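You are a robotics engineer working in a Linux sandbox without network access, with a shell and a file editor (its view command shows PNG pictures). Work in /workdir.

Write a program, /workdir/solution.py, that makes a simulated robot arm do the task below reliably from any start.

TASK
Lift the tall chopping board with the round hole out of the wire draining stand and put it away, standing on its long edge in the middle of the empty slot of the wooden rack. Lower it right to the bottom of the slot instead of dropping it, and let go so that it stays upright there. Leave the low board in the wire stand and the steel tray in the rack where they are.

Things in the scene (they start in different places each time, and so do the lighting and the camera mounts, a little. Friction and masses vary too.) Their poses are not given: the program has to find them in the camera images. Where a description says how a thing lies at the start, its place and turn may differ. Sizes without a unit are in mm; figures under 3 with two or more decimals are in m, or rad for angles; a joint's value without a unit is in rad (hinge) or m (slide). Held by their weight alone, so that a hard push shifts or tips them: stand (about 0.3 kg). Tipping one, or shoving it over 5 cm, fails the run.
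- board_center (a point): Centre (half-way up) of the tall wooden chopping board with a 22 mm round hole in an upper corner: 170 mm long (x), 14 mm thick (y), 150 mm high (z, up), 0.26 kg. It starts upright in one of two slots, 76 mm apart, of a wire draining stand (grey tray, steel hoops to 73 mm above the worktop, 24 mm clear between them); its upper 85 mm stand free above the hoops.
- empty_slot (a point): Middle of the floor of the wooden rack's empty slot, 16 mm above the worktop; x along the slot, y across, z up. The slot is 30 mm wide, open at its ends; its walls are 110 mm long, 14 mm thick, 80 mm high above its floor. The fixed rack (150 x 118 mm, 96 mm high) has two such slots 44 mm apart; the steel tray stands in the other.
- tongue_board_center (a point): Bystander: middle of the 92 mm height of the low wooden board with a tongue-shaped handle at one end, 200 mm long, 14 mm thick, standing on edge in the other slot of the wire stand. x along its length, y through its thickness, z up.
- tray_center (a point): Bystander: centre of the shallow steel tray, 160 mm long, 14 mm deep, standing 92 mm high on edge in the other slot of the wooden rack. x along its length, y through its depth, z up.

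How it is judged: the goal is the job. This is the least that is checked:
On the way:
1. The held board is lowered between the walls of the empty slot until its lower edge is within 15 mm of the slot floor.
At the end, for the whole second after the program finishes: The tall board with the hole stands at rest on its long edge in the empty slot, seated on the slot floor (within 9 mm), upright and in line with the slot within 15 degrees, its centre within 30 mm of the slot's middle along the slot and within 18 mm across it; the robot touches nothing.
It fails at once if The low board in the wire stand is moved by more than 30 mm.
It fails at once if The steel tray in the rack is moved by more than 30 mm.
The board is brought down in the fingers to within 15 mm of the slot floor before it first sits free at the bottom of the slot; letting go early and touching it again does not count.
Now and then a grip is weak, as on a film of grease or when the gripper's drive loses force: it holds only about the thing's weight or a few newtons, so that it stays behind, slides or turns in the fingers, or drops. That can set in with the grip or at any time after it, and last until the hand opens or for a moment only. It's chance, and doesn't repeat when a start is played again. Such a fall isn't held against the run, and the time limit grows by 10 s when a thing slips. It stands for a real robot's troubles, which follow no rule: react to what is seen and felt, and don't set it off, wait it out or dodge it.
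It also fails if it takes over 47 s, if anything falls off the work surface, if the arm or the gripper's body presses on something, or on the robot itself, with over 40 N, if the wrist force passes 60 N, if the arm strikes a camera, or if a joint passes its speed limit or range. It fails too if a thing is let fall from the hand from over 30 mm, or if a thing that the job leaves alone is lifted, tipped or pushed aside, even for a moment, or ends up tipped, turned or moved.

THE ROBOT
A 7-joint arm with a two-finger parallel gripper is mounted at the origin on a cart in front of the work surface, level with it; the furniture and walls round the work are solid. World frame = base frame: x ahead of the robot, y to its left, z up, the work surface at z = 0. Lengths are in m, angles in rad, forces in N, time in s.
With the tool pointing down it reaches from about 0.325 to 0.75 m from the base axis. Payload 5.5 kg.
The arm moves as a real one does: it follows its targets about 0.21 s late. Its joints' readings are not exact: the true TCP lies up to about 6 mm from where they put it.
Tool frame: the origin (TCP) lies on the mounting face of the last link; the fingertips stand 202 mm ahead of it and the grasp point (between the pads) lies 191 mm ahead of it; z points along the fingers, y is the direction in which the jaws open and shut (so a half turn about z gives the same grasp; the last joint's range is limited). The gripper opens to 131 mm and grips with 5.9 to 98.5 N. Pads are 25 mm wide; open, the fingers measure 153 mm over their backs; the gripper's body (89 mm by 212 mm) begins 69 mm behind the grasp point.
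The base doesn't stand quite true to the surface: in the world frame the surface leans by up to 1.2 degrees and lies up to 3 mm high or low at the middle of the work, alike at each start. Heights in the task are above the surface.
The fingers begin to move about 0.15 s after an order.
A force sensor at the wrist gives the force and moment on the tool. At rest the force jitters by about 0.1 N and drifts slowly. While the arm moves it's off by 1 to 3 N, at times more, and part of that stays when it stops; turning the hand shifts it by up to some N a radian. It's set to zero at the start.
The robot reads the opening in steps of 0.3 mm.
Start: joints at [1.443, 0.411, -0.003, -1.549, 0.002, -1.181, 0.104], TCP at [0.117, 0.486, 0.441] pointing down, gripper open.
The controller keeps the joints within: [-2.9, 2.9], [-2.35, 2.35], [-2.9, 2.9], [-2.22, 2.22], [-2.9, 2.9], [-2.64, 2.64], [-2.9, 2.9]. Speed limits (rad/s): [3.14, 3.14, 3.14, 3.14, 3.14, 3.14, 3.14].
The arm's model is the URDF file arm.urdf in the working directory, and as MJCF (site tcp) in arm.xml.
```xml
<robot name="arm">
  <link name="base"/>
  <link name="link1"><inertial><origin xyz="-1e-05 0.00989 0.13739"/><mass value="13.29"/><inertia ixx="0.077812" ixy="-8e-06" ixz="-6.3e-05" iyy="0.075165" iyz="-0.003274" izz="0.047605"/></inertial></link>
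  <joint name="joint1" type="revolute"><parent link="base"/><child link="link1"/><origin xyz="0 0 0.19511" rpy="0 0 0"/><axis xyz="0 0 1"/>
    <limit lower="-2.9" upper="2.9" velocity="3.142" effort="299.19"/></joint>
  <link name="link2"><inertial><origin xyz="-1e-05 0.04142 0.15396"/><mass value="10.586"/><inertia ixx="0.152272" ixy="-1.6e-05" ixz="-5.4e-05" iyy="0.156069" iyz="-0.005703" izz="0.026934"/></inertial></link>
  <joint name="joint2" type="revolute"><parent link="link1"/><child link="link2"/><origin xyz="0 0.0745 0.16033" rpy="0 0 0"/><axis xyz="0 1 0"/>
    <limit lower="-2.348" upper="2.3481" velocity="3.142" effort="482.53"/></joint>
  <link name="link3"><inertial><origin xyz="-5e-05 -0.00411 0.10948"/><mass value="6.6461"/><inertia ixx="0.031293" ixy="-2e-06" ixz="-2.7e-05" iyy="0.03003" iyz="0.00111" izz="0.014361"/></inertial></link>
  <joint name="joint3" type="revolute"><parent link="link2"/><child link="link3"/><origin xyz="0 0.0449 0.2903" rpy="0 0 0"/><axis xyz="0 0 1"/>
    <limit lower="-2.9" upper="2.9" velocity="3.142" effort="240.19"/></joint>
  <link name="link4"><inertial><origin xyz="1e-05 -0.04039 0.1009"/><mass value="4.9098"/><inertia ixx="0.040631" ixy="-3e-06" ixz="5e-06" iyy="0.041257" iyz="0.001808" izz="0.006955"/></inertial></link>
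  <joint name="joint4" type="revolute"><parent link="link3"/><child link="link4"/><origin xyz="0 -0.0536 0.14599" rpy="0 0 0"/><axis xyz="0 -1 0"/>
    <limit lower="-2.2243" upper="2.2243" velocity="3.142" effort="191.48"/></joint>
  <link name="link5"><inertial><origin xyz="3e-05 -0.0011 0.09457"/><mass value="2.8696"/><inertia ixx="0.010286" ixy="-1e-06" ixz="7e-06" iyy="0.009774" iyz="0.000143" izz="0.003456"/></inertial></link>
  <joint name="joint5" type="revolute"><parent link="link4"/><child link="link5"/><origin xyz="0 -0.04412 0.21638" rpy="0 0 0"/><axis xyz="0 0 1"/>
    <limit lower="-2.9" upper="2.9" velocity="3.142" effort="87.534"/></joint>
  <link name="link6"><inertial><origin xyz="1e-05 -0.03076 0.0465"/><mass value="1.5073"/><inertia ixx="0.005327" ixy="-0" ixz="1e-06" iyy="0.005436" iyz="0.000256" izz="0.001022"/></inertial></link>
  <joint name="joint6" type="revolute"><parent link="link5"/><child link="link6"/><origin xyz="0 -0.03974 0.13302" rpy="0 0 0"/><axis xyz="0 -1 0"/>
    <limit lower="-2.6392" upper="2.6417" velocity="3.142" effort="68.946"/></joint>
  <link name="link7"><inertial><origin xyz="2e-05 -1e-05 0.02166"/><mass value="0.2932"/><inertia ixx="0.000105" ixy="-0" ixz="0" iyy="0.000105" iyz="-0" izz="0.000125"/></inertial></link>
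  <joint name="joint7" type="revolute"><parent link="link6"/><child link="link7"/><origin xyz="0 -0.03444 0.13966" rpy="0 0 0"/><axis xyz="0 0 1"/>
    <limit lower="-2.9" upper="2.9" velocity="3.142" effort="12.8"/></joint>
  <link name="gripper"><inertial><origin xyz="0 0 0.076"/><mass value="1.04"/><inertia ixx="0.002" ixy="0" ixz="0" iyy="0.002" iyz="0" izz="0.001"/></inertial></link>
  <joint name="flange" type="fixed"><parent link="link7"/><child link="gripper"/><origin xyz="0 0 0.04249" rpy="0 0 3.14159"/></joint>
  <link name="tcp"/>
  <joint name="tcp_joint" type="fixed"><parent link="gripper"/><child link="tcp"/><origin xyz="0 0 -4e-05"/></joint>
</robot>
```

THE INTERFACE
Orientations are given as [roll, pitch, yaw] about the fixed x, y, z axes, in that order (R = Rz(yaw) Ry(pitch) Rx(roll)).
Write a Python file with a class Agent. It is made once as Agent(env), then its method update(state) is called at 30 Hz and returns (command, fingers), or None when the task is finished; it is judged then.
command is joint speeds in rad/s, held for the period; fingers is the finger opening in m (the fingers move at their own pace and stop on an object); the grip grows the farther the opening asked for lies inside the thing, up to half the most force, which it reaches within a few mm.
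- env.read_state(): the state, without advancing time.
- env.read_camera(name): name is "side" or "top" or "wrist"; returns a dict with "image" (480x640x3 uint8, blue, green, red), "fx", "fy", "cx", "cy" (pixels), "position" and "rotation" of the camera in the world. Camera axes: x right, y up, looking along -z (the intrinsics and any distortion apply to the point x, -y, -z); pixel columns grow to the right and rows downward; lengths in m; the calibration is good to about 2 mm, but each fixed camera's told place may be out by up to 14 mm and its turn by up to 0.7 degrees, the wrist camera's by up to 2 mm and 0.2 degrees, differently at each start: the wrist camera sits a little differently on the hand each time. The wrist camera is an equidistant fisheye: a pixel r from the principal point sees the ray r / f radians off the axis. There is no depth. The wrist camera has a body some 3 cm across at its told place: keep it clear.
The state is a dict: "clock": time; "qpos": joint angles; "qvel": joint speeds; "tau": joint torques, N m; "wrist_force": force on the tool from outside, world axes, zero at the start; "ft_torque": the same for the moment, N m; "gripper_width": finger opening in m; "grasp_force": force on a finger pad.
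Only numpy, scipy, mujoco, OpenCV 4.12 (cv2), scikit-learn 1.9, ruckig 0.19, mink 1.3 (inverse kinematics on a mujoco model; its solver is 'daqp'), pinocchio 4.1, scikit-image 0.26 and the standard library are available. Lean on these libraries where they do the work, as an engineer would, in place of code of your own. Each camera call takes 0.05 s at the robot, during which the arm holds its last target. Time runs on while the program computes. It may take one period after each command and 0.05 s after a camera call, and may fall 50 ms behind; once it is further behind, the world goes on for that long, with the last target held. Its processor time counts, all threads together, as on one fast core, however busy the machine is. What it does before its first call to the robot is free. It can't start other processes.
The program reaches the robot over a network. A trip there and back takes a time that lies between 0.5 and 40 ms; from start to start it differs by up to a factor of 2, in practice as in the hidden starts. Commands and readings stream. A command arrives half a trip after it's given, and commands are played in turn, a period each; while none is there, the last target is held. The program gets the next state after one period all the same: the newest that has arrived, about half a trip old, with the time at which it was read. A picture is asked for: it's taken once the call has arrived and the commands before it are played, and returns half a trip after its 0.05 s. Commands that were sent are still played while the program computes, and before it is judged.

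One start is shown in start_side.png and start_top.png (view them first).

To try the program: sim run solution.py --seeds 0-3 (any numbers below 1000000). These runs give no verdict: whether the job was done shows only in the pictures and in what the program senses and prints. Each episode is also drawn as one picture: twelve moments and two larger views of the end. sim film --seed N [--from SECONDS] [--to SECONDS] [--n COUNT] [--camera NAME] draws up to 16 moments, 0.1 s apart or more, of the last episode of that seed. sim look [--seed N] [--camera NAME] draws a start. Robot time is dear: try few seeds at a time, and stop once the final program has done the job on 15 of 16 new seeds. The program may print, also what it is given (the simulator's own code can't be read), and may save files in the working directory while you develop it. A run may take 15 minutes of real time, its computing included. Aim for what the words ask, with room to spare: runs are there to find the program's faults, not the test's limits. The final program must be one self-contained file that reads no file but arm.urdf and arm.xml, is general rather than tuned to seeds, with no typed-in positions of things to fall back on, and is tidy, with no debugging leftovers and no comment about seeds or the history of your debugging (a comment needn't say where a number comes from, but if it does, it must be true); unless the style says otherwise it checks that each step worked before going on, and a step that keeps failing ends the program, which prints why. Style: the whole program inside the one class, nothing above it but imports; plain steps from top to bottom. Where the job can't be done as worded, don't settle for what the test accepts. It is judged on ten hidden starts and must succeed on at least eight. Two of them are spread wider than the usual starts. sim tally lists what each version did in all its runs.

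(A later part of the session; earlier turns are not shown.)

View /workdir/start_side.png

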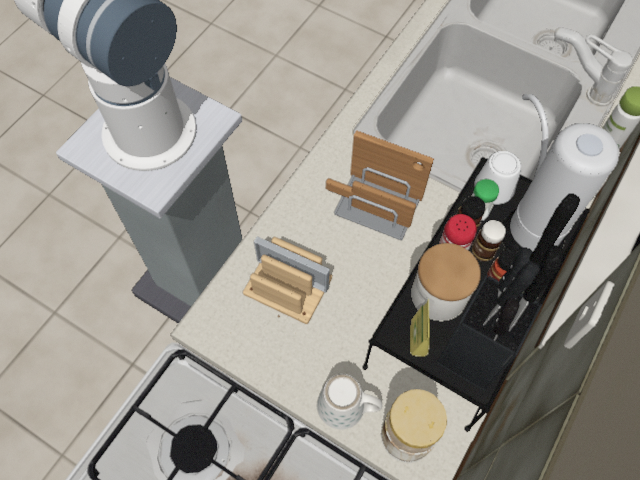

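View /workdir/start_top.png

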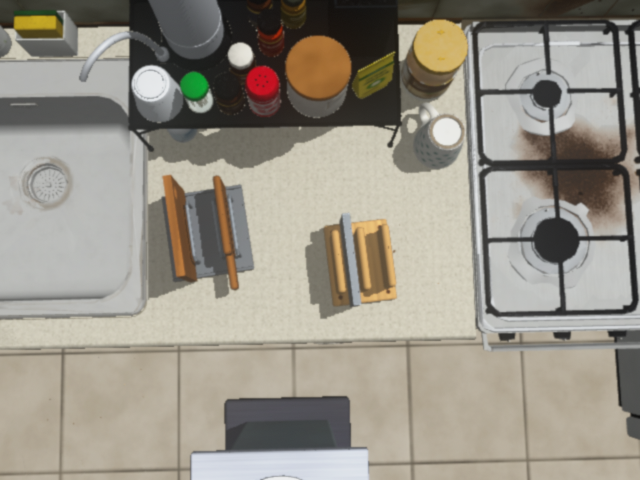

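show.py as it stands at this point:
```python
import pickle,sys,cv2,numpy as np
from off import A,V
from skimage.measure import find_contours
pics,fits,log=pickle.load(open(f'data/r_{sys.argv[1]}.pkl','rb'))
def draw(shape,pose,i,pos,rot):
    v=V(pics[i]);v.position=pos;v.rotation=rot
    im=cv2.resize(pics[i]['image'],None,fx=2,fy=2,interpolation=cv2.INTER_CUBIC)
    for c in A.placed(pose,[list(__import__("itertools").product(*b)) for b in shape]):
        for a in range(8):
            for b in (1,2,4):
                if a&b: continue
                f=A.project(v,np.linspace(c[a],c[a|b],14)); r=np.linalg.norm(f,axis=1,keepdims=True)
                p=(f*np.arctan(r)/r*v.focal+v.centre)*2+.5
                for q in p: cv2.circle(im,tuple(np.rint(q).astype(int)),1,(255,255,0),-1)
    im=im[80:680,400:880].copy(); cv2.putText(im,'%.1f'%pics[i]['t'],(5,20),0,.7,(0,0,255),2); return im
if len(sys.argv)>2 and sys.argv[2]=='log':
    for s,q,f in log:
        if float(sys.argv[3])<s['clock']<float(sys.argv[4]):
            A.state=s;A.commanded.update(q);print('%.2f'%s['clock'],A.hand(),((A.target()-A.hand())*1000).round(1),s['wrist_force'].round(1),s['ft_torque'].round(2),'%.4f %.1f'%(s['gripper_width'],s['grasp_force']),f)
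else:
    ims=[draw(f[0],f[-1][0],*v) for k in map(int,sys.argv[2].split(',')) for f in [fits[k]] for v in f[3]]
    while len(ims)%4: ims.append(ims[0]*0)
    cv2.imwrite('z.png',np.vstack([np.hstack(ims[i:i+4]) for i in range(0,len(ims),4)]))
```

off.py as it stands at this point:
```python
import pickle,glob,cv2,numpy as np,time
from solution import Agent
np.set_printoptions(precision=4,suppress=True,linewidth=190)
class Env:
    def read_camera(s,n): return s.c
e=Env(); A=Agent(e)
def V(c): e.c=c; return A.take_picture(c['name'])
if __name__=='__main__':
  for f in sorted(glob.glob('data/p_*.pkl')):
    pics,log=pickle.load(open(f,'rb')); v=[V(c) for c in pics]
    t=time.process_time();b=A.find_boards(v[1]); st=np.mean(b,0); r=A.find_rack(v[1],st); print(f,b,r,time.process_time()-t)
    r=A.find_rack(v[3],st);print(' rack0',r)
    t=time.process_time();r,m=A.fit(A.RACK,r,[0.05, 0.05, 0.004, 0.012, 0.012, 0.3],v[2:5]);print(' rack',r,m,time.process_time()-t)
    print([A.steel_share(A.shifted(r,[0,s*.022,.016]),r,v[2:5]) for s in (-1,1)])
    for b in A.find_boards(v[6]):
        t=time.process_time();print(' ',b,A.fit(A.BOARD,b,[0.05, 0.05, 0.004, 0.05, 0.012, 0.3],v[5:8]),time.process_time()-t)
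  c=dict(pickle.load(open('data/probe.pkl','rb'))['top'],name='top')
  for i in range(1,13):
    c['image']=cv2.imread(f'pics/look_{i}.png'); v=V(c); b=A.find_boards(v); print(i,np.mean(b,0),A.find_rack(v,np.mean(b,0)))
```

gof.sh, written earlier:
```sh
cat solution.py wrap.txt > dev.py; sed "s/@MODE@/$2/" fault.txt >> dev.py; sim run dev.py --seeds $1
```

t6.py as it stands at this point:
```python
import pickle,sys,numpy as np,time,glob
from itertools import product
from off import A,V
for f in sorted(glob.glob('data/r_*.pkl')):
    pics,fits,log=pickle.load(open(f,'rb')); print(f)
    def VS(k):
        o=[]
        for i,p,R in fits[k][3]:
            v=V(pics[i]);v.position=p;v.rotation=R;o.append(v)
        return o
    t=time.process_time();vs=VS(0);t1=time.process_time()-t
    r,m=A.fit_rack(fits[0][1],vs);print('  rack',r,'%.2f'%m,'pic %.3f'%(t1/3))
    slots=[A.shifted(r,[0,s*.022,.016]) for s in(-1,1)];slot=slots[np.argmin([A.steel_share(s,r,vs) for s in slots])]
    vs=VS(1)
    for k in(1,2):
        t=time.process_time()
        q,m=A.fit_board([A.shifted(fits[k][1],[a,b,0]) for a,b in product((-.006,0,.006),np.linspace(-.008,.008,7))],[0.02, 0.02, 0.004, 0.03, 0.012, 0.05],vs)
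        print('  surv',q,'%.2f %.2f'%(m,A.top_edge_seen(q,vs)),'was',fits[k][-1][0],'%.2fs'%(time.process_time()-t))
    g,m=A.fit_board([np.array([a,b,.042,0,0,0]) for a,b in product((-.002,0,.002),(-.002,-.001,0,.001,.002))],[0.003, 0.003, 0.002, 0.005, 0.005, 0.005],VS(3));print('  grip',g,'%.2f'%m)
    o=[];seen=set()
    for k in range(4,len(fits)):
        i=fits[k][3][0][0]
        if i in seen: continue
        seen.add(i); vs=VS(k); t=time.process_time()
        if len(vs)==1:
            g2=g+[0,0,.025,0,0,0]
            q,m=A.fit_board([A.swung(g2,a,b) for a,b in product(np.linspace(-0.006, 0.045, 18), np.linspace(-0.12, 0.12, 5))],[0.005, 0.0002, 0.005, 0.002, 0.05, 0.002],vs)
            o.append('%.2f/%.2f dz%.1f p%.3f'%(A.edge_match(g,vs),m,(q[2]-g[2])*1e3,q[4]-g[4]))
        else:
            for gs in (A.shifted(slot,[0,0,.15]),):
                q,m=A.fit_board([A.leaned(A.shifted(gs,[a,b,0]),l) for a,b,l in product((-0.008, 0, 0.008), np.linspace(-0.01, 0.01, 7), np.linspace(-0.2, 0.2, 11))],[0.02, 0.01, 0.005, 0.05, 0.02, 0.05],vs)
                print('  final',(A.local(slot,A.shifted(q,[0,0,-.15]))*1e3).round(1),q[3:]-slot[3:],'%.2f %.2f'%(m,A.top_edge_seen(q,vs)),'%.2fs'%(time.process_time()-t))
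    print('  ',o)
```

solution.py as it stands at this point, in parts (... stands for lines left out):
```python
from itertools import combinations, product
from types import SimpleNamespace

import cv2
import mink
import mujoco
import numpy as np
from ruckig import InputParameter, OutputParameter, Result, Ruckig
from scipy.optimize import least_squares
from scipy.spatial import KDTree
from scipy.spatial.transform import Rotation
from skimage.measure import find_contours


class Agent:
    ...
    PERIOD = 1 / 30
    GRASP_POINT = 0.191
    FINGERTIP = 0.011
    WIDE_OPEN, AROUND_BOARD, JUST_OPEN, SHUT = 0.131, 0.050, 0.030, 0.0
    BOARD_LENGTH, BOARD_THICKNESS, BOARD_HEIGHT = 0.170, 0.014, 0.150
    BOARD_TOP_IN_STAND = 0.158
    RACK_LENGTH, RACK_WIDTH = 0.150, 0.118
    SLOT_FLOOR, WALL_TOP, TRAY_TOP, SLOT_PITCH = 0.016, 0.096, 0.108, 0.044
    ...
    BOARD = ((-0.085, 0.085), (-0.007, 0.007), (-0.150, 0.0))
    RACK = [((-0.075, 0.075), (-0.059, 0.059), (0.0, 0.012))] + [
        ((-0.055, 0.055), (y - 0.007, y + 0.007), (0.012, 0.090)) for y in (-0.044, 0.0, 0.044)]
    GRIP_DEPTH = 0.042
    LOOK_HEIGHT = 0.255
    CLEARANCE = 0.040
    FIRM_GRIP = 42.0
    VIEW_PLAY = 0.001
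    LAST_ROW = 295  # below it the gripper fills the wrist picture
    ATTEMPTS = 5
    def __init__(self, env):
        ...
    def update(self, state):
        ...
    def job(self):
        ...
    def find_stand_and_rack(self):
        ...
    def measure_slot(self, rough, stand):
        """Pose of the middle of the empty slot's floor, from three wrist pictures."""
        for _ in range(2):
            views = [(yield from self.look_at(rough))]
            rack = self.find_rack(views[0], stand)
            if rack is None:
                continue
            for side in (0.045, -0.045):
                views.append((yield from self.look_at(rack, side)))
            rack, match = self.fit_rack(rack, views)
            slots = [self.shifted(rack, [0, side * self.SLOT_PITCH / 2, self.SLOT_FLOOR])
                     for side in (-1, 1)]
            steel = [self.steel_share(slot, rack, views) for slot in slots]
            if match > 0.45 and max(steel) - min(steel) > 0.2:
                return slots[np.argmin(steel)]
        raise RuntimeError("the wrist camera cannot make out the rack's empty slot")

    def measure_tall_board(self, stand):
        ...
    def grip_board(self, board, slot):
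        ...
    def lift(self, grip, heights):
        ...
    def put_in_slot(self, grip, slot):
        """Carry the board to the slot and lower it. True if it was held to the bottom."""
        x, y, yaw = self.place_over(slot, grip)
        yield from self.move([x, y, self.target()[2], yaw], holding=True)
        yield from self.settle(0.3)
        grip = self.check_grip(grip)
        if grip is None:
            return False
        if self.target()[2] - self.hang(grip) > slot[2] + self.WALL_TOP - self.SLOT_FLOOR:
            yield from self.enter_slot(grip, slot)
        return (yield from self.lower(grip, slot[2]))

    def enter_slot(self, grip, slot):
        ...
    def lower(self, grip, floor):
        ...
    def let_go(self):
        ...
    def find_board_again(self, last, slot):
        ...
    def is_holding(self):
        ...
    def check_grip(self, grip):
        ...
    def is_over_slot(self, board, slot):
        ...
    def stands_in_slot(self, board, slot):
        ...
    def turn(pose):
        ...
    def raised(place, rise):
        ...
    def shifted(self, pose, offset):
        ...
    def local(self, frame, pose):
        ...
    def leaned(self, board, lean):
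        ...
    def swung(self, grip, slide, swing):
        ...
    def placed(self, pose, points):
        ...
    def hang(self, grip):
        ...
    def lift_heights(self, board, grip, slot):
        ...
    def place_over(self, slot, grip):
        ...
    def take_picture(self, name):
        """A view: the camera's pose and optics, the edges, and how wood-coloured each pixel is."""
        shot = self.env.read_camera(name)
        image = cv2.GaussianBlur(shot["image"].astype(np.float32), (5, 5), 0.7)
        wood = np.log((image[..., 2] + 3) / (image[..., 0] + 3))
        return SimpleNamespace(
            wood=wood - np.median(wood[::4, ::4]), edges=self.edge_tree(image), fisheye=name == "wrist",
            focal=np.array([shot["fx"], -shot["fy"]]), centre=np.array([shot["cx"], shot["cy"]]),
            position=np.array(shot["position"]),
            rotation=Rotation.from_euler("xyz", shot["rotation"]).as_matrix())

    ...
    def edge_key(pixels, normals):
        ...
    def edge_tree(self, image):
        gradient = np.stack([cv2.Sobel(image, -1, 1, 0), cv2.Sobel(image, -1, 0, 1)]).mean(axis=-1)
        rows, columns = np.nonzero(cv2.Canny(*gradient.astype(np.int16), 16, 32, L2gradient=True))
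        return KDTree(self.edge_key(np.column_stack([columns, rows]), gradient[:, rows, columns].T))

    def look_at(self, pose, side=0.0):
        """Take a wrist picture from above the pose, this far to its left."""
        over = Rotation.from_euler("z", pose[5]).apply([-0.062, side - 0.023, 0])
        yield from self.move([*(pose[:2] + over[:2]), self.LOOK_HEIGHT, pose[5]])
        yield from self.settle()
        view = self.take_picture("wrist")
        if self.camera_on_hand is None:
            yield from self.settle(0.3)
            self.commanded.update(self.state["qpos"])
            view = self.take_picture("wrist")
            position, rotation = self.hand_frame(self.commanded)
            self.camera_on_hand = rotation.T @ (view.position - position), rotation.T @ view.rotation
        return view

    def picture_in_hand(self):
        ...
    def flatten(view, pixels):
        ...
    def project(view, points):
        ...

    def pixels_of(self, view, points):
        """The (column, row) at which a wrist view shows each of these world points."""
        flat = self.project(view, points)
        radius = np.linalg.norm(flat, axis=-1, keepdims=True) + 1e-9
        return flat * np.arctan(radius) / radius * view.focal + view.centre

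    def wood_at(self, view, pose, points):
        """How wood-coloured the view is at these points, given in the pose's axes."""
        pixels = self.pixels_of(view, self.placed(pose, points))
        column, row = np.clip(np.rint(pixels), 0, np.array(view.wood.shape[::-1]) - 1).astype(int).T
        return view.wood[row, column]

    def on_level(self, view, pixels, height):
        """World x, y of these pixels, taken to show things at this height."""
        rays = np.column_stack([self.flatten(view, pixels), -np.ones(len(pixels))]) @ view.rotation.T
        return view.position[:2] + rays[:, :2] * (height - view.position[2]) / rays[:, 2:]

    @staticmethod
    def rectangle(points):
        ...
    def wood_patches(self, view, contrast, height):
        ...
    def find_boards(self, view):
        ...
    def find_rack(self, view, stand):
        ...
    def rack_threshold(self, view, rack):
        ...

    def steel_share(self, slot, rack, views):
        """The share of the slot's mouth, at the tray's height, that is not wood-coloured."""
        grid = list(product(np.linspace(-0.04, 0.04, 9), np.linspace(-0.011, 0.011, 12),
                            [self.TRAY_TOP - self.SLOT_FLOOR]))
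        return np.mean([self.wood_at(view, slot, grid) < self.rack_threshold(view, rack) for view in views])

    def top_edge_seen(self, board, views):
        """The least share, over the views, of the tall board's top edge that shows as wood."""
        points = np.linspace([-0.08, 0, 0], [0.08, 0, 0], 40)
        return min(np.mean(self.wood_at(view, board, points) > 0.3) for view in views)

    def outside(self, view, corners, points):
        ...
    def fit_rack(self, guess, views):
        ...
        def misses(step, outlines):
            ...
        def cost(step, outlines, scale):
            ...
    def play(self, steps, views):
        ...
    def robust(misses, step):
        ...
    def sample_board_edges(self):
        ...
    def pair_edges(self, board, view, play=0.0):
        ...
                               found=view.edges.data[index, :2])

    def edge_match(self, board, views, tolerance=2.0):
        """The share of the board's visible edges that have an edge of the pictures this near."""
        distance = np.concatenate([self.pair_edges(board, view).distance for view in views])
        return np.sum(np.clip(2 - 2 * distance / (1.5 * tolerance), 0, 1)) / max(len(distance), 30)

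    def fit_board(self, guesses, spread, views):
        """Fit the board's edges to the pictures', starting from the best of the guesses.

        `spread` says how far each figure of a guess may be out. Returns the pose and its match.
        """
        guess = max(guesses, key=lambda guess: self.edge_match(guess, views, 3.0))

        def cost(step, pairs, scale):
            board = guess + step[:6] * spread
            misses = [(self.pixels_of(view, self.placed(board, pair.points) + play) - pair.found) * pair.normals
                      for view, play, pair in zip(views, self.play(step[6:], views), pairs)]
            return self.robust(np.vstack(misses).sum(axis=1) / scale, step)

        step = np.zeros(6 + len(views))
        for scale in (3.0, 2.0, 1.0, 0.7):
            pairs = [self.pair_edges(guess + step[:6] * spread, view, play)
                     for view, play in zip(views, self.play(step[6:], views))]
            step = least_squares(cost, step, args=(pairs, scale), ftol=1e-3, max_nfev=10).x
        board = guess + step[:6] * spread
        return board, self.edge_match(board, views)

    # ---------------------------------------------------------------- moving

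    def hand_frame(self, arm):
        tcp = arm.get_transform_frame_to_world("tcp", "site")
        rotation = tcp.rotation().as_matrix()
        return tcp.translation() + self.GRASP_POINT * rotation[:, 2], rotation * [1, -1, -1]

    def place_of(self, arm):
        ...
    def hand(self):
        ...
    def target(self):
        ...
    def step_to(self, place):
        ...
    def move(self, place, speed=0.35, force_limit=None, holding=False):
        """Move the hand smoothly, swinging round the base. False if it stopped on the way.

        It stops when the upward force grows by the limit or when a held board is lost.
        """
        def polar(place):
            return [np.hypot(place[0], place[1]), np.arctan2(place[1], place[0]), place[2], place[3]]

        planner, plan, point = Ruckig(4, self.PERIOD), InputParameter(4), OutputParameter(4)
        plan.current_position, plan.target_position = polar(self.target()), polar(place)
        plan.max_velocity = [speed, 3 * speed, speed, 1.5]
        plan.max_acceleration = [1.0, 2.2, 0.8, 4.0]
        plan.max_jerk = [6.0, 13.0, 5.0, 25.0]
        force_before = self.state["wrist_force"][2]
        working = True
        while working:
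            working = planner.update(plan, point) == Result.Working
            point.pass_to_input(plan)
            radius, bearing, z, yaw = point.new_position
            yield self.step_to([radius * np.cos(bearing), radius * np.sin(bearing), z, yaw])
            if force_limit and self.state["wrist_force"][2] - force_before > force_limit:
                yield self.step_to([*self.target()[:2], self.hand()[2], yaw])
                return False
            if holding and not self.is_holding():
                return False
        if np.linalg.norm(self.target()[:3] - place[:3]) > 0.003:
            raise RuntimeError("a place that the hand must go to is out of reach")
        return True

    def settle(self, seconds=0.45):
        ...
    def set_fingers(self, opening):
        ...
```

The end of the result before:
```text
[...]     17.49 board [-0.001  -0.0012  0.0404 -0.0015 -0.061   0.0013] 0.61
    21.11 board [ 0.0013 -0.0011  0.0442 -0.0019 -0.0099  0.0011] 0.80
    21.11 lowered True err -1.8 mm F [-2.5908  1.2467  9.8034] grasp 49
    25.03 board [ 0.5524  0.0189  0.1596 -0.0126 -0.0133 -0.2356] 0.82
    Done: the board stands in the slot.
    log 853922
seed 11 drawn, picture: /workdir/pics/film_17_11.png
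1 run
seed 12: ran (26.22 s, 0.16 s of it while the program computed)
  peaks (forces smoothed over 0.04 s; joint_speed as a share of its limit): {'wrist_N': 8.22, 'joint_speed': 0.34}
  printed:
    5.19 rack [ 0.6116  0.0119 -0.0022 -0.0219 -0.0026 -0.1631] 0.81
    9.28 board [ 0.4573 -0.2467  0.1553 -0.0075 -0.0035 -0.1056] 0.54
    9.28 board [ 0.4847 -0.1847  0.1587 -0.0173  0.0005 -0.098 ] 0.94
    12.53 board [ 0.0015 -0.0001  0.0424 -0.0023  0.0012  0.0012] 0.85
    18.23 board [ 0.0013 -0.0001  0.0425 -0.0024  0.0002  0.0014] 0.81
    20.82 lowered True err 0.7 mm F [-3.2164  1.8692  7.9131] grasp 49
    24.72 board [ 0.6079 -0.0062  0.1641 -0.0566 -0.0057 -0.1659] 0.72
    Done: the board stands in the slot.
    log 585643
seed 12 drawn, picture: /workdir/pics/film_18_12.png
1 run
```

```bash
cd /workdir; python show.py 853922 3,6,7,8; cp z.png z1.png; python show.py 416140 4; cp z.png z2.png;python show.py 585643 5; python -c "
import cv2,numpy as np
cv2.imwrite('z.png',np.vstack([cv2.imread('z1.png'),np.hstack([cv2.imread('z2.png')[:,:960],cv2.imread('z.png')[:,:960]])]))"
```

View /workdir/z.png

View /workdir/pics/film_18_12.png

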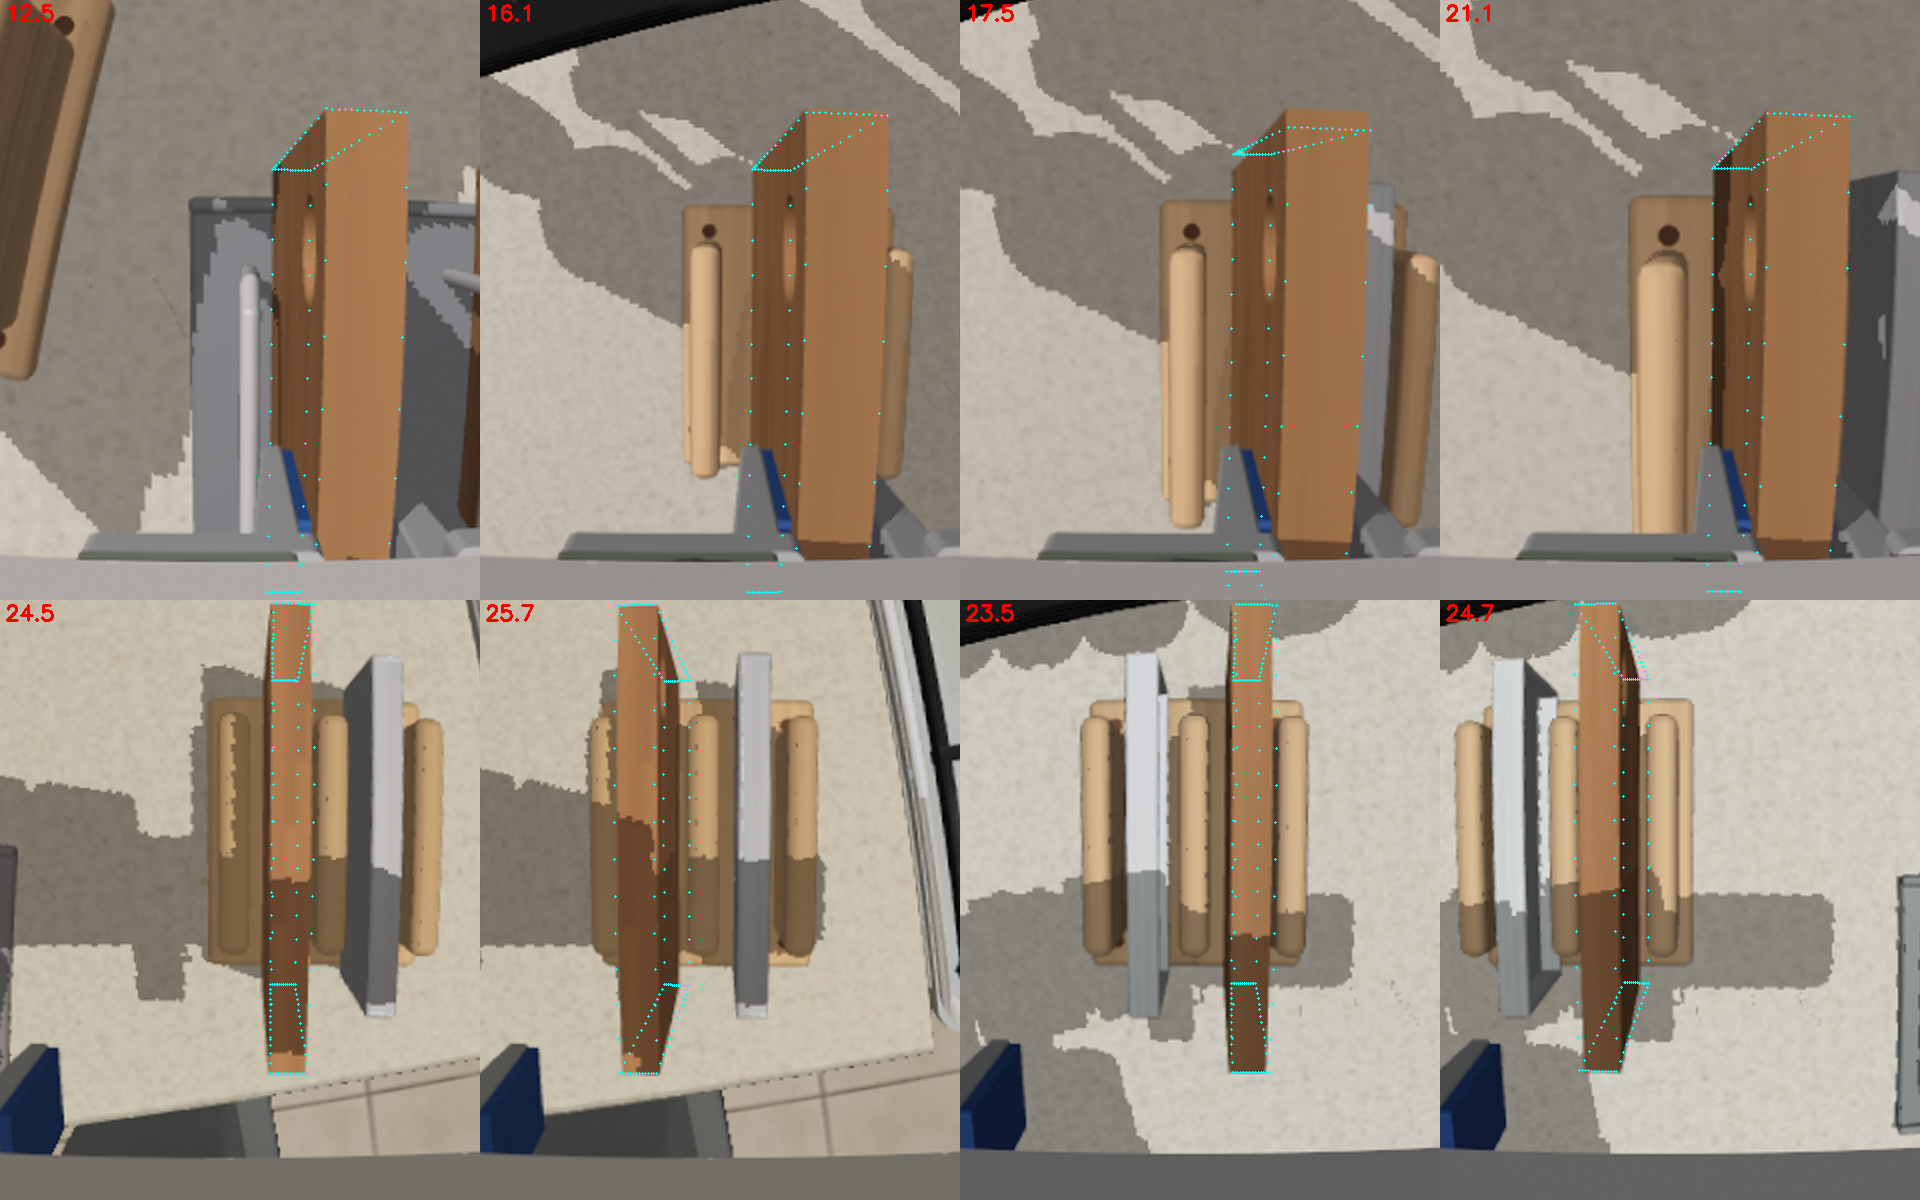

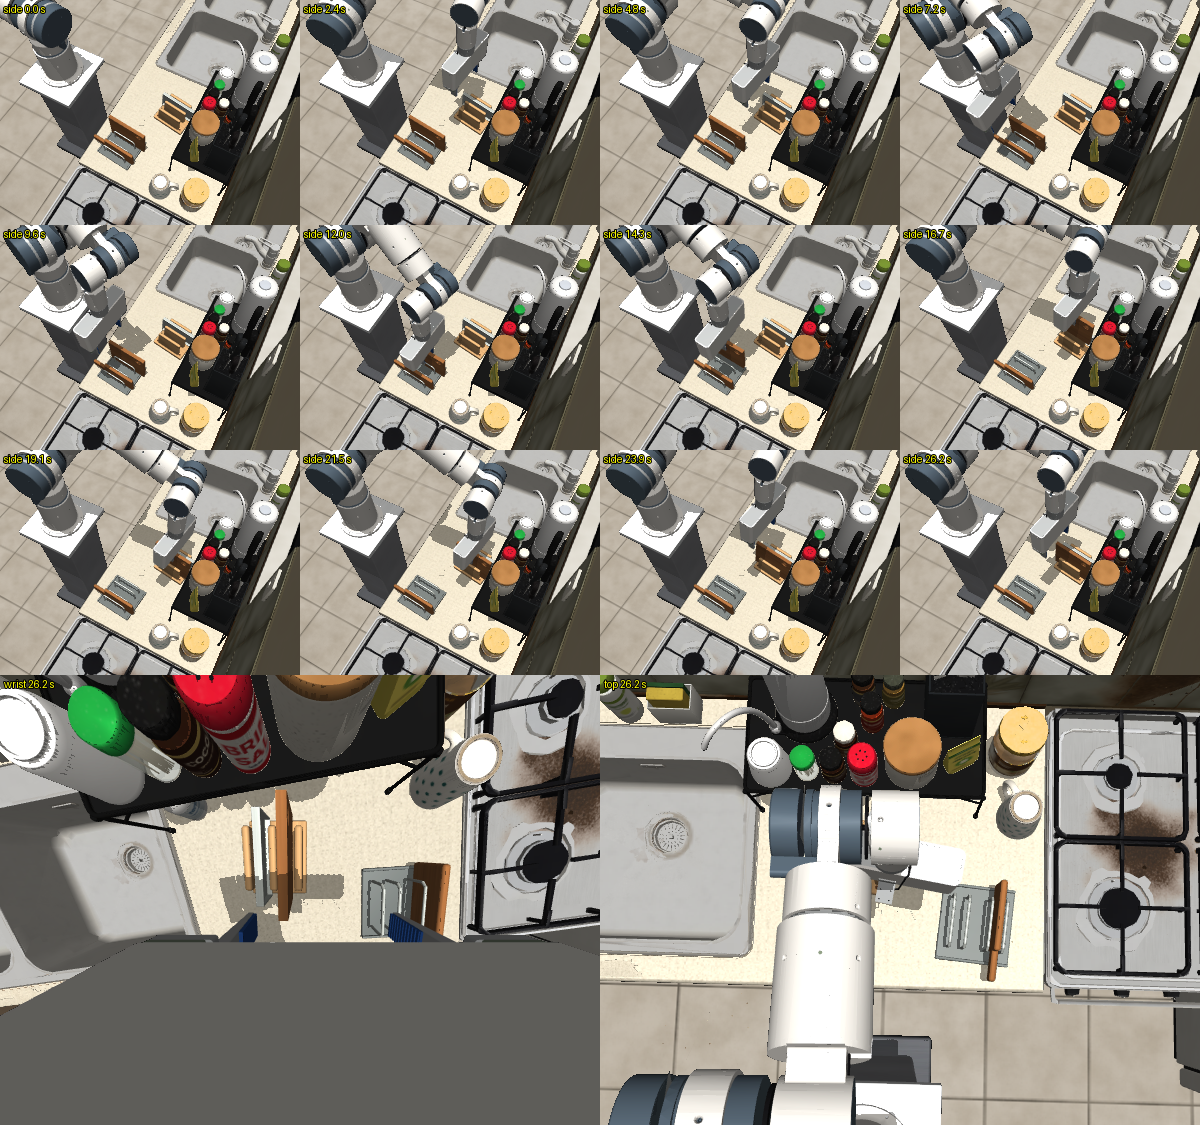

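```bash
cd /workdir; cat > t7.py <<'E'
import pickle,cv2,numpy as np
from off import A,V
pics,fits,log=pickle.load(open('data/r_585643.pkl','rb'))
ims=[]
for c in pics:
    if c['name']!='wrist' or c['position'][0]<.58: continue
    v=V(c); u=270
    col=c['image'][:200,u].max(1); r=np.nonzero(col<45)[0]
    if len(r)==0: continue
    r=r[0]+np.argmax(np.diff(np.r_[r,999])>25) if False else r[np.argmax(np.diff(np.r_[r,999])>60)]
    print(round(c['t'],1),c['position'],r,[A.on_level(v,np.array([[u,r]],float),h)[0,0].round(3) for h in (.1,.13,.16,.19,.22)])
    ims.append(c['image'][:330,100:540])
cv2.imwrite('z.png',np.vstack([np.hstack(ims[:4]),np.hstack(ims[4:8])]))
E
python t7.py
```

View /workdir/z.png

```text
2.4 [0.6197 0.0276 0.432 ] 56 [np.float64(0.717), np.float64(0.708), np.float64(0.7), np.float64(0.691), np.float64(0.682)]
2.8 [0.62   0.0267 0.4318] 57 [np.float64(0.716), np.float64(0.708), np.float64(0.699), np.float64(0.69), np.float64(0.682)]
3.9 [0.6243 0.0539 0.4247] 54 [np.float64(0.716), np.float64(0.708), np.float64(0.699), np.float64(0.691), np.float64(0.682)]
5.2 [ 0.61   -0.0333  0.4245] 37 [np.float64(0.718), np.float64(0.708), np.float64(0.698), np.float64(0.688), np.float64(0.678)]
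16.1 [0.6762 0.0011 0.4242] 124 [np.float64(0.706), np.float64(0.703), np.float64(0.701), np.float64(0.698), np.float64(0.695)]
17.5 [0.6771 0.0033 0.3634] 115 [np.float64(0.707), np.float64(0.704), np.float64(0.701), np.float64(0.697), np.float64(0.694)]
18.2 [0.6768 0.0033 0.3294] 105 [np.float64(0.709), np.float64(0.705), np.float64(0.701), np.float64(0.696), np.float64(0.692)]
20.8 [0.6772 0.0033 0.2924] 92 [np.float64(0.712), np.float64(0.706), np.float64(0.701), np.float64(0.696), np.float64(0.69)]
23.5 [0.618  0.0169 0.4241] 46 [np.float64(0.717), np.float64(0.708), np.float64(0.699), np.float64(0.69), np.float64(0.681)]
24.7 [ 0.6095 -0.0316  0.4246] 36 [np.float64(0.719), np.float64(0.709), np.float64(0.698), np.float64(0.688), np.float64(0.678)]
```

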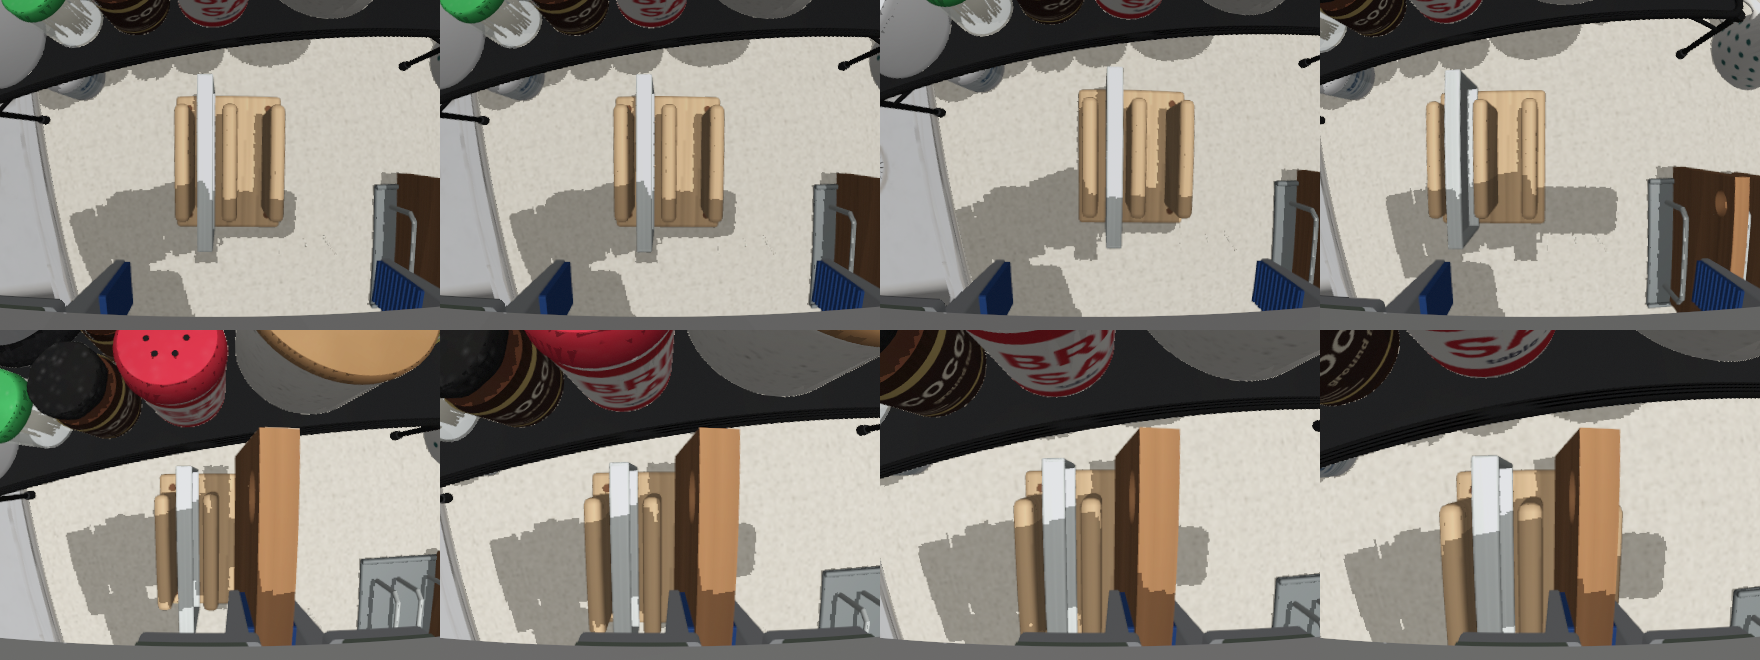

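```bash
cd /workdir; python - <<'E'
s=open('solution.py').read()
def between(a,b,new):
    global s
    i=s.index(a); j=s.index(b,i); s=s[:i]+new+s[j:]
def rep(a,b):
    global s
    assert a in s,a; s=s.replace(a,b)
rep("Result, Ruckig","Result, Ruckig, Synchronization")
between("        gradient = np.stack(","        rows, columns",'''        """A search tree of the picture's edges, each taken from its strongest colour channel."""
        gradient = np.stack([cv2.Sobel(image, -1, 1, 0), cv2.Sobel(image, -1, 0, 1)])
        strongest = (gradient ** 2).sum(axis=0, keepdims=True).argmax(axis=-1)[..., None]
        gradient = np.take_along_axis(gradient, strongest, axis=-1)[..., 0]
''')
rep("16, 32, L2","20, 40, L2")
rep("edges=self.edge_tree(image), fisheye=name == \"wrist\",","brightness=image.max(axis=-1),\n            edges=self.edge_tree(image), fisheye=name == \"wrist\",")
rep("the edges, and how wood-coloured each pixel is.","the edges, and each pixel's wood colour and brightness.")
between("    def wood_at(","    def on_level",'''    def indices_of(self, view, pose, points):
        """Image indices of these points, which are given in the pose's axes."""
        pixels = self.pixels_of(view, self.placed(pose, points))
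        column, row = np.clip(np.rint(pixels), 0, np.array(view.wood.shape[::-1]) - 1).astype(int).T
        return row, column

    def wood_at(self, view, pose, points):
        return view.wood[self.indices_of(view, pose, points)]

''')
rep("                return slots[np.argmin(steel)]","                return self.clear_of_shelf(slots[np.argmin(steel)], views[-1])")
rep("    def top_edge_seen(",'''    def clear_of_shelf(self, slot, view):
        """The slot, drawn back a little if the black shelf comes close to the board's far end."""
        wanted = self.BOARD_LENGTH / 2 + 0.010
        reach = np.linspace(wanted - 0.018, wanted, 19)
        points = [[along, 0, self.BOARD_HEIGHT] for along in reach]
        blocked = reach[view.brightness[self.indices_of(view, slot, points)] < 50]
        return self.shifted(slot, [blocked.min(initial=wanted) - wanted, 0, 0])

    def top_edge_seen(''')
between("    def fit_board(","    # ---------------------------------------------------------------- moving",'''    def fit_board(self, guesses, spread, views):
        """The board's pose that best matches the pictures' edges, and that match.

        The most promising guesses are refined; `spread` says how far their figures may be out.
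        """
        ranked = sorted(guesses, key=lambda guess: -self.edge_match(guess, views, 3.0))
        boards = [self.refine_board(guess, np.array(spread), views) for guess in ranked[:3]]
        return max(((board, self.edge_match(board, views)) for board in boards), key=lambda fit: fit[1])

    def refine_board(self, guess, spread, views):
        def cost(step, pairs, scale):
            board = guess + step[:6] * spread
            misses = [(self.pixels_of(view, self.placed(board, pair.points) + play) - pair.found) * pair.normals
                      for view, play, pair in zip(views, self.play(step[6:], views), pairs)]
            return self.robust(np.vstack(misses).sum(axis=1) / scale, step)

        step = np.zeros(6 + len(views))
        for scale in (3.0, 2.0, 1.0, 0.7):
            pairs = [self.pair_edges(guess + step[:6] * spread, view, play)
                     for view, play in zip(views, self.play(step[6:], views))]
            step = least_squares(cost, step, args=(pairs, scale), ftol=1e-3, max_nfev=10).x
        return guess + step[:6] * spread

''')
between("    def move(","        force_before =",'''    def move(self, place, speed=0.35, force_limit=None, holding=False, swing=False):
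        """Move the hand smoothly: straight, or swinging round the base. False if it stopped early.

        It stops when the upward force grows by the limit or when a held board is lost.
        """
        start, goal = self.target(), np.array(place)
        scale = np.array([1, 2.5 if swing else 1, 1, 4])  # radians allowed for each metre
        if swing:
            start[:2], goal[:2] = [(np.hypot(x, y), np.arctan2(y, x)) for x, y in (start[:2], goal[:2])]
        planner, plan, point = Ruckig(4, self.PERIOD), InputParameter(4), OutputParameter(4)
        plan.current_position, plan.target_position = start, goal
        plan.max_velocity, plan.max_acceleration, plan.max_jerk = speed * scale, 0.9 * scale, 6.0 * scale
        plan.synchronization = Synchronization.Phase
''')
rep('''            radius, bearing, z, yaw = point.new_position
            yield self.step_to([radius * np.cos(bearing), radius * np.sin(bearing), z, yaw])
''','''            x, y, z, yaw = point.new_position
            if swing:
                x, y = x * np.cos(y), x * np.sin(y)
            yield self.step_to([x, y, z, yaw])
''')
rep("self.step_to([*self.target()[:2], self.hand()[2], yaw])","self.step_to([x, y, self.hand()[2], yaw])")
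rep("self.LOOK_HEIGHT, pose[5]])","self.LOOK_HEIGHT, pose[5]], swing=True)")
rep("self.target()[2], yaw], holding=True)","self.target()[2], yaw], speed=0.45, holding=True)")
open('solution.py','w').write(s)
E
sed -i 's/0.01385/0.01403/' fault.txt
sed -i "s/;slot=slots\[np.argmin(\[A.steel_share(s,r,vs) for s in slots\])\]/&;print('  shelf',A.local(slot,A.clear_of_shelf(slot,vs[-1])))/; s/for i,p,R in fits\[k\]\[3\]:/for i,p,R in fits[k][3]:/; s/A.shifted(fits\[k\]\[1\],/A.shifted(np.array(fits[k][1]).reshape(-1,6).mean(0),/" t6.py; python t6.py | grep -v "rack\|surv"
```

```text
data/r_224617.pkl
  shelf [0. 0. 0.]
  grip [ 0.0014 -0.001   0.0425 -0.0035  0.0017 -0.0002] 0.91
  final [-0.9  1.1 -0.3] [ 0.0055  0.0048 -0.0032] 0.65 1.00 0.85s
  final [-1.9  2.7 -1.1] [-0.0038  0.0013 -0.0032] 0.62 1.00 0.59s
   ['0.90/0.92 dz0.7 p0.007', '0.92/0.93 dz0.7 p0.007', '0.90/0.92 dz1.2 p0.010', '0.88/0.89 dz0.9 p0.007', '0.90/0.92 dz0.9 p0.010', '0.89/0.90 dz1.3 p0.005']
data/r_285634.pkl
  shelf [0. 0. 0.]
  grip [ 0.0003 -0.0013  0.044   0.0057 -0.0002 -0.0003] 0.91
  final [-1.5  1.7  2.2] [-0.0081  0.0004 -0.0015] 1.00 1.00 0.75s
   ['0.91/0.91 dz0.6 p-0.002', '0.91/0.91 dz1.0 p0.003', '0.90/0.90 dz0.5 p-0.003', '0.91/0.91 dz0.9 p0.002', '0.91/0.91 dz0.6 p-0.002', '0.91/0.91 dz1.1 p0.004']
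data/r_322676.pkl
  shelf [0. 0. 0.]
  grip [-0.0001 -0.0005  0.0433  0.0012 -0.0001  0.0004] 0.90
  final [-1.  -0.1  1.5] [ 0.0073 -0.0016 -0.0005] 0.98 1.00 0.74s
   ['0.90/0.91 dz0.5 p-0.009', '0.90/0.91 dz0.6 p-0.008', '0.89/0.90 dz0.5 p-0.007', '0.85/0.86 dz0.9 p0.001']
data/r_352392.pkl
  shelf [0. 0. 0.]
  grip [ 0.0022  0.0003  0.0431 -0.0075  0.001   0.0009] 0.90
  final [-0.6 -1.   0.5] [-0.0013  0.0001 -0.0007] 0.99 1.00 0.71s
   ['0.90/0.91 dz1.2 p0.010', '0.89/0.91 dz1.4 p0.010', '0.90/0.91 dz0.9 p0.008', '0.90/0.91 dz1.1 p0.008', '0.91/0.91 dz0.6 p0.004', '0.86/0.86 dz1.3 p0.006']
data/r_416140.pkl
  shelf [0. 0. 0.]
  grip [-0.0004  0.0012  0.0419 -0.003  -0.0009  0.0007] 0.90
  final [-0.5  0.2  0. ] [-0.0019  0.0004 -0.0004] 0.96 1.00 0.70s
   []
data/r_441740.pkl
  shelf [0. 0. 0.]
  grip [ 0.0012 -0.0008  0.0432 -0.0029 -0.0001 -0.0005] 0.91
  final [ 0.1 -0.7  2.8] [-0.015   0.0012 -0.0014] 0.95 1.00 0.66s
   ['0.91/0.91 dz0.4 p-0.000', '0.91/0.91 dz0.5 p0.000', '0.91/0.91 dz0.9 p0.000', '0.89/0.89 dz0.6 p-0.001']
data/r_529078.pkl
  shelf [0. 0. 0.]
  grip [-0.0004 -0.0009  0.0433  0.0044 -0.0017 -0.0001] 0.91
  final [-0.   0.7  0.7] [-0.0146 -0.0007 -0.0015] 0.98 1.00 0.52s
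   ['0.92/0.93 dz0.0 p-0.005', '0.91/0.92 dz-0.1 p-0.005', '0.91/0.91 dz-0.5 p-0.006', '0.91/0.91 dz0.2 p-0.002']
data/r_529861.pkl
  shelf [0. 0. 0.]
  grip [ 0.0002  0.0012  0.0422  0.0025 -0.0002 -0.0006] 0.92
  final [ 0.6  0.  -0.6] [ 0.0007  0.0006 -0.003 ] 1.00 1.00 0.69s
   ['0.91/0.91 dz-0.0 p-0.003', '0.91/0.91 dz-0.0 p-0.003', '0.90/0.91 dz0.5 p-0.003', '0.91/0.91 dz-0.1 p0.004']
data/r_585643.pkl
  shelf [-0.005  0.     0.   ]
  grip [ 0.0014 -0.0001  0.0423 -0.0024  0.0004  0.001 ] 0.89
  final [-0.2  1.   0.4] [ 0.0074  0.0013 -0.0018] 0.80 1.00 0.81s
   ['0.90/0.90 dz-0.1 p0.000']
data/r_853922.pkl
  shelf [0. 0. 0.]
  grip [ 0.0024 -0.0011  0.0433 -0.0016  0.      0.0003] 0.92
  final [ 0.4 -1.3 -0.3] [ 0.0106 -0.0028 -0.0025] 1.00 1.00 0.75s
   ['0.91/0.92 dz1.1 p0.004', '0.90/0.91 dz1.3 p0.005', '0.92/0.92 dz0.3 p0.000', '0.92/0.92 dz1.1 p0.004', '0.91/0.93 dz1.9 p0.001']
data/r_876431.pkl
  shelf [0. 0. 0.]
  grip [ 0.001   0.0003  0.043  -0.0065 -0.0001  0.0003] 0.91
  final [-1.4 -0.5  2.9] [-0.0057  0.0004 -0.0046] 0.96 1.00 0.89s
   ['0.92/0.91 dz0.4 p-0.000', '0.93/0.93 dz0.4 p-0.000', '0.92/0.91 dz0.2 p0.001', '0.92/0.92 dz0.5 p-0.000', '0.91/0.91 dz0.3 p0.001', '0.92/0.91 dz0.4 p0.002']
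data/r_888762.pkl
  shelf [0. 0. 0.]
  grip [ 0.0014 -0.0003  0.0427 -0.0018  0.0003 -0.0002] 0.89
  final [-0.2 -0.3  0.7] [ 0.0109 -0.     -0.0005] 0.92 1.00 0.73s
   ['0.88/0.90 dz0.8 p0.001', '0.87/0.87 dz0.8 p-0.004', '0.89/0.91 dz1.0 p0.001', '0.88/0.90 dz0.9 p0.001']
```

```bash
cd /workdir; sh gof.sh 13 stay; sh gof.sh 14 low; sh gof.sh 15 blip
```

```text
seed 13: ran (35.35 s, 0.52 s of it while the program computed)
  peaks (forces smoothed over 0.04 s; joint_speed as a share of its limit): {'wrist_N': 3.53, 'joint_speed': 0.28}
  printed:
    5.00 rack [ 0.5228  0.1365 -0.0044 -0.0249 -0.0059 -0.1218] 0.76
    9.01 board [ 0.5525 -0.1518  0.1505  0.0082  0.0035 -0.112 ] 0.58
    9.01 board [ 0.5719 -0.0756  0.1572 -0.0244 -0.0005 -0.1111] 0.99
    12.31 board [ 0.0008 -0.0014  0.0425  0.0004 -0.0003 -0.0018] 0.91
    13.12 board [ 0.0012 -0.0015  0.0182 -0.001  -0.0021 -0.0019] 0.92
    The grip is weak: setting the board back down.
    14.72 board [ 0.0034 -0.0015  0.0237 -0.0019  0.0012 -0.0019] 0.92
    14.72 lowered True err -6.5 mm F [ 1.4632  0.5744 -0.0164] grasp 49
    18.48 board [ 0.5743 -0.0799  0.1573 -0.0137 -0.0012 -0.1122] 0.99
    The board is not put away yet: gripping it afresh.
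    21.72 board [ 0.0005 -0.0015  0.0423  0.0037 -0.0024 -0.001 ] 0.91
    29.98 lowered True err -0.3 mm F [1.464  0.1154 1.246 ] grasp 49
    33.80 board [ 0.5262  0.1636  0.1621 -0.0393 -0.0032 -0.122 ] 0.97
    Done: the board stands in the slot.
    log 601569
seed 13 drawn, picture: /workdir/pics/film_19_13.png
1 run
seed 14: ran (26.83 s, 0.4 s of it while the program computed)
  peaks (forces smoothed over 0.04 s; joint_speed as a share of its limit): {'wrist_N': 3.15, 'joint_speed': 0.32}
  printed:
    5.36 rack [ 0.4533  0.0459 -0.0042 -0.0233 -0.0014  0.1786] 0.82
    9.18 board [ 0.4785 -0.1644  0.1524 -0.0168  0.0014  0.3707] 0.51
    9.18 board [ 0.447  -0.0948  0.1563 -0.0155  0.0022  0.3837] 0.97
    12.53 board [ 0.0016 -0.0006  0.0424 -0.0017  0.0031 -0.0003] 0.90
    21.28 board [ 0.0026 -0.0006  0.0501 -0.002   0.0075 -0.0002] 0.86
    21.28 lowered True err -6.7 mm F [0.0828 0.5143 1.5675] grasp 49
    25.25 board [ 0.4566  0.0291  0.162  -0.0305  0.0004  0.1784] 0.93
    Done: the board stands in the slot.
    log 492796
seed 14 drawn, picture: /workdir/pics/film_20_14.png
1 run
seed 15: ran (26.81 s, 0.33 s of it while the program computed)
  peaks (forces smoothed over 0.04 s; joint_speed as a share of its limit): {'wrist_N': 7.12, 'joint_speed': 0.38}
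  printed:
    5.93 rack [ 0.4944 -0.2468  0.0005 -0.0155  0.0024 -0.229 ] 0.81
    10.13 board [ 0.5517 -0.0376  0.1574 -0.0198 -0.0061 -0.4709] 0.99
    10.13 board [ 0.5921  0.0227  0.1537  0.0088  0.003  -0.4618] 0.60
    13.47 board [-0.0004  0.0015  0.0419 -0.0022 -0.0063  0.0011] 0.91
    21.50 lowered True err 2.2 mm F [0.8324 0.2734 7.5889] grasp 49
    25.28 board [ 0.4898 -0.2653  0.1685 -0.0159  0.0028 -0.2335] 0.61
    Done: the board stands in the slot.
    log 762132
seed 15 drawn, picture: /workdir/pics/film_21_15.png
1 run
```

```bash
cd /workdir; sed -i 's/0.01403/0.0150/; s/s.dur=0.09/s.dur=0.085/; s/+0.7; s.dur=99/+0.9; s.dur=99/' fault.txt; sh gof.sh 14 low; sh gof.sh 15 blip; sed -i "s/+0.55; s.dur=99/+1.15; s.dur=99/" fault.txt; sh gof.sh 16 midlift
```

```text
seed 14: ran (26.8 s, 0.37 s of it while the program computed)
  peaks (forces smoothed over 0.04 s; joint_speed as a share of its limit): {'wrist_N': 3.15, 'joint_speed': 0.32}
  printed:
    5.36 rack [ 0.4533  0.0459 -0.0042 -0.0233 -0.0014  0.1786] 0.82
    9.18 board [ 0.4785 -0.1644  0.1524 -0.0168  0.0014  0.3707] 0.51
    9.18 board [ 0.447  -0.0948  0.1563 -0.0155  0.0022  0.3837] 0.97
    12.53 board [ 0.0016 -0.0006  0.0424 -0.0017  0.0031 -0.0003] 0.90
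    21.28 board [ 0.0035 -0.0006  0.0473 -0.0028  0.0592 -0.0003] 0.44
    21.28 lowered True err -6.7 mm F [0.0329 0.5113 0.5102] grasp 49
    25.25 board [ 0.4405  0.0231  0.1633 -0.0234 -0.0001  0.1736] 0.97
    Done: the board stands in the slot.
    log 492796
seed 14 drawn, picture: /workdir/pics/film_22_14.png
1 run
seed 15: ran (35.06 s, 0.46 s of it while the program computed)
  peaks (forces smoothed over 0.04 s; joint_speed as a share of its limit): {'wrist_N': 7.0, 'joint_speed': 0.38}
  printed:
    5.93 rack [ 0.4944 -0.2468  0.0005 -0.0155  0.0024 -0.229 ] 0.81
    10.13 board [ 0.5517 -0.0376  0.1574 -0.0198 -0.0061 -0.4709] 0.99
    10.13 board [ 0.5921  0.0227  0.1537  0.0088  0.003  -0.4618] 0.60
    13.46 board [-0.0004  0.0015  0.0419 -0.0022 -0.0063  0.0011] 0.91
    14.27 board [-0.0031  0.0015  0.0202 -0.0018  0.0015  0.0011] 0.91
    The grip is weak: setting the board back down.
    15.34 lowered True err 3.8 mm F [-0.7776 -0.3848  1.9686] grasp 49
    19.03 board [ 0.5477 -0.0346  0.1644 -0.012  -0.0103 -0.4738] 0.83
    The board is not put away yet: gripping it afresh.
    22.32 board [ 0.0016  0.0023  0.0403 -0.0066 -0.01    0.0006] 0.91
    29.77 lowered True err 6.6 mm F [0.4797 0.538  7.7112] grasp 49
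    33.52 board [ 0.4901 -0.2675  0.1678 -0.0147  0.0082 -0.2308] 0.98
    Done: the board stands in the slot.
    log 762132
seed 15 drawn, picture: /workdir/pics/film_23_15.png
1 run
seed 16: ran (45.14 s, 0.69 s of it while the program computed)
  peaks (forces smoothed over 0.04 s; joint_speed as a share of its limit): {'wrist_N': 4.47, 'joint_speed': 0.28}
  printed:
    5.17 rack [ 0.581   0.1257 -0.0046 -0.0245 -0.0019 -0.0771] 0.82
    9.15 board [ 0.5627 -0.2202  0.1585 -0.0251  0.0016 -0.1286] 0.58
    9.15 board [ 0.5727 -0.1462  0.1583 -0.016   0.0027 -0.1073] 0.99
    12.43 board [ 0.0016  0.0001  0.0424 -0.0017  0.0024  0.0003] 0.90
    14.44 board [ 0.0024  0.0001  0.0394 -0.0037 -0.0142  0.0003] 0.57
    16.14 board [ 0.0016  0.0002 -0.001  -0.0007 -0.0555  0.0003] 0.38
    17.52 board [-0.0011  0.0001  0.0329 -0.0021 -0.0824  0.0004] 0.29
    18.18 board [-0.0036  0.0001  0.0476 -0.0019 -0.1202  0.0006] 0.33
    21.46 board [ 0.0003  0.0001  0.0071 -0.0006 -0.0681  0.0002] 0.31
    21.46 lowered True err -6.7 mm F [-0.5116 -0.0064  0.7158] grasp 49
    25.37 board [ 0.5802  0.1295  0.1543  0.1841 -0.0074 -0.078 ] 0.51
    28.29 board [ 0.5773 -0.1489  0.1585 -0.0254  0.0014 -0.1045] 0.99
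    The board is not put away yet: gripping it afresh.
    31.53 board [ 0.0012  0.      0.0425 -0.0005  0.0008  0.0006] 0.91
    39.73 lowered True err 1.4 mm F [-2.3172  0.5636  4.123 ] grasp 49
    43.57 board [ 0.5784  0.1508  0.1501 -0.0553 -0.0022 -0.0802] 0.85
    Done: the board stands in the slot.
    log 291490
seed 16 drawn, picture: /workdir/pics/film_24_16.png
1 run
```

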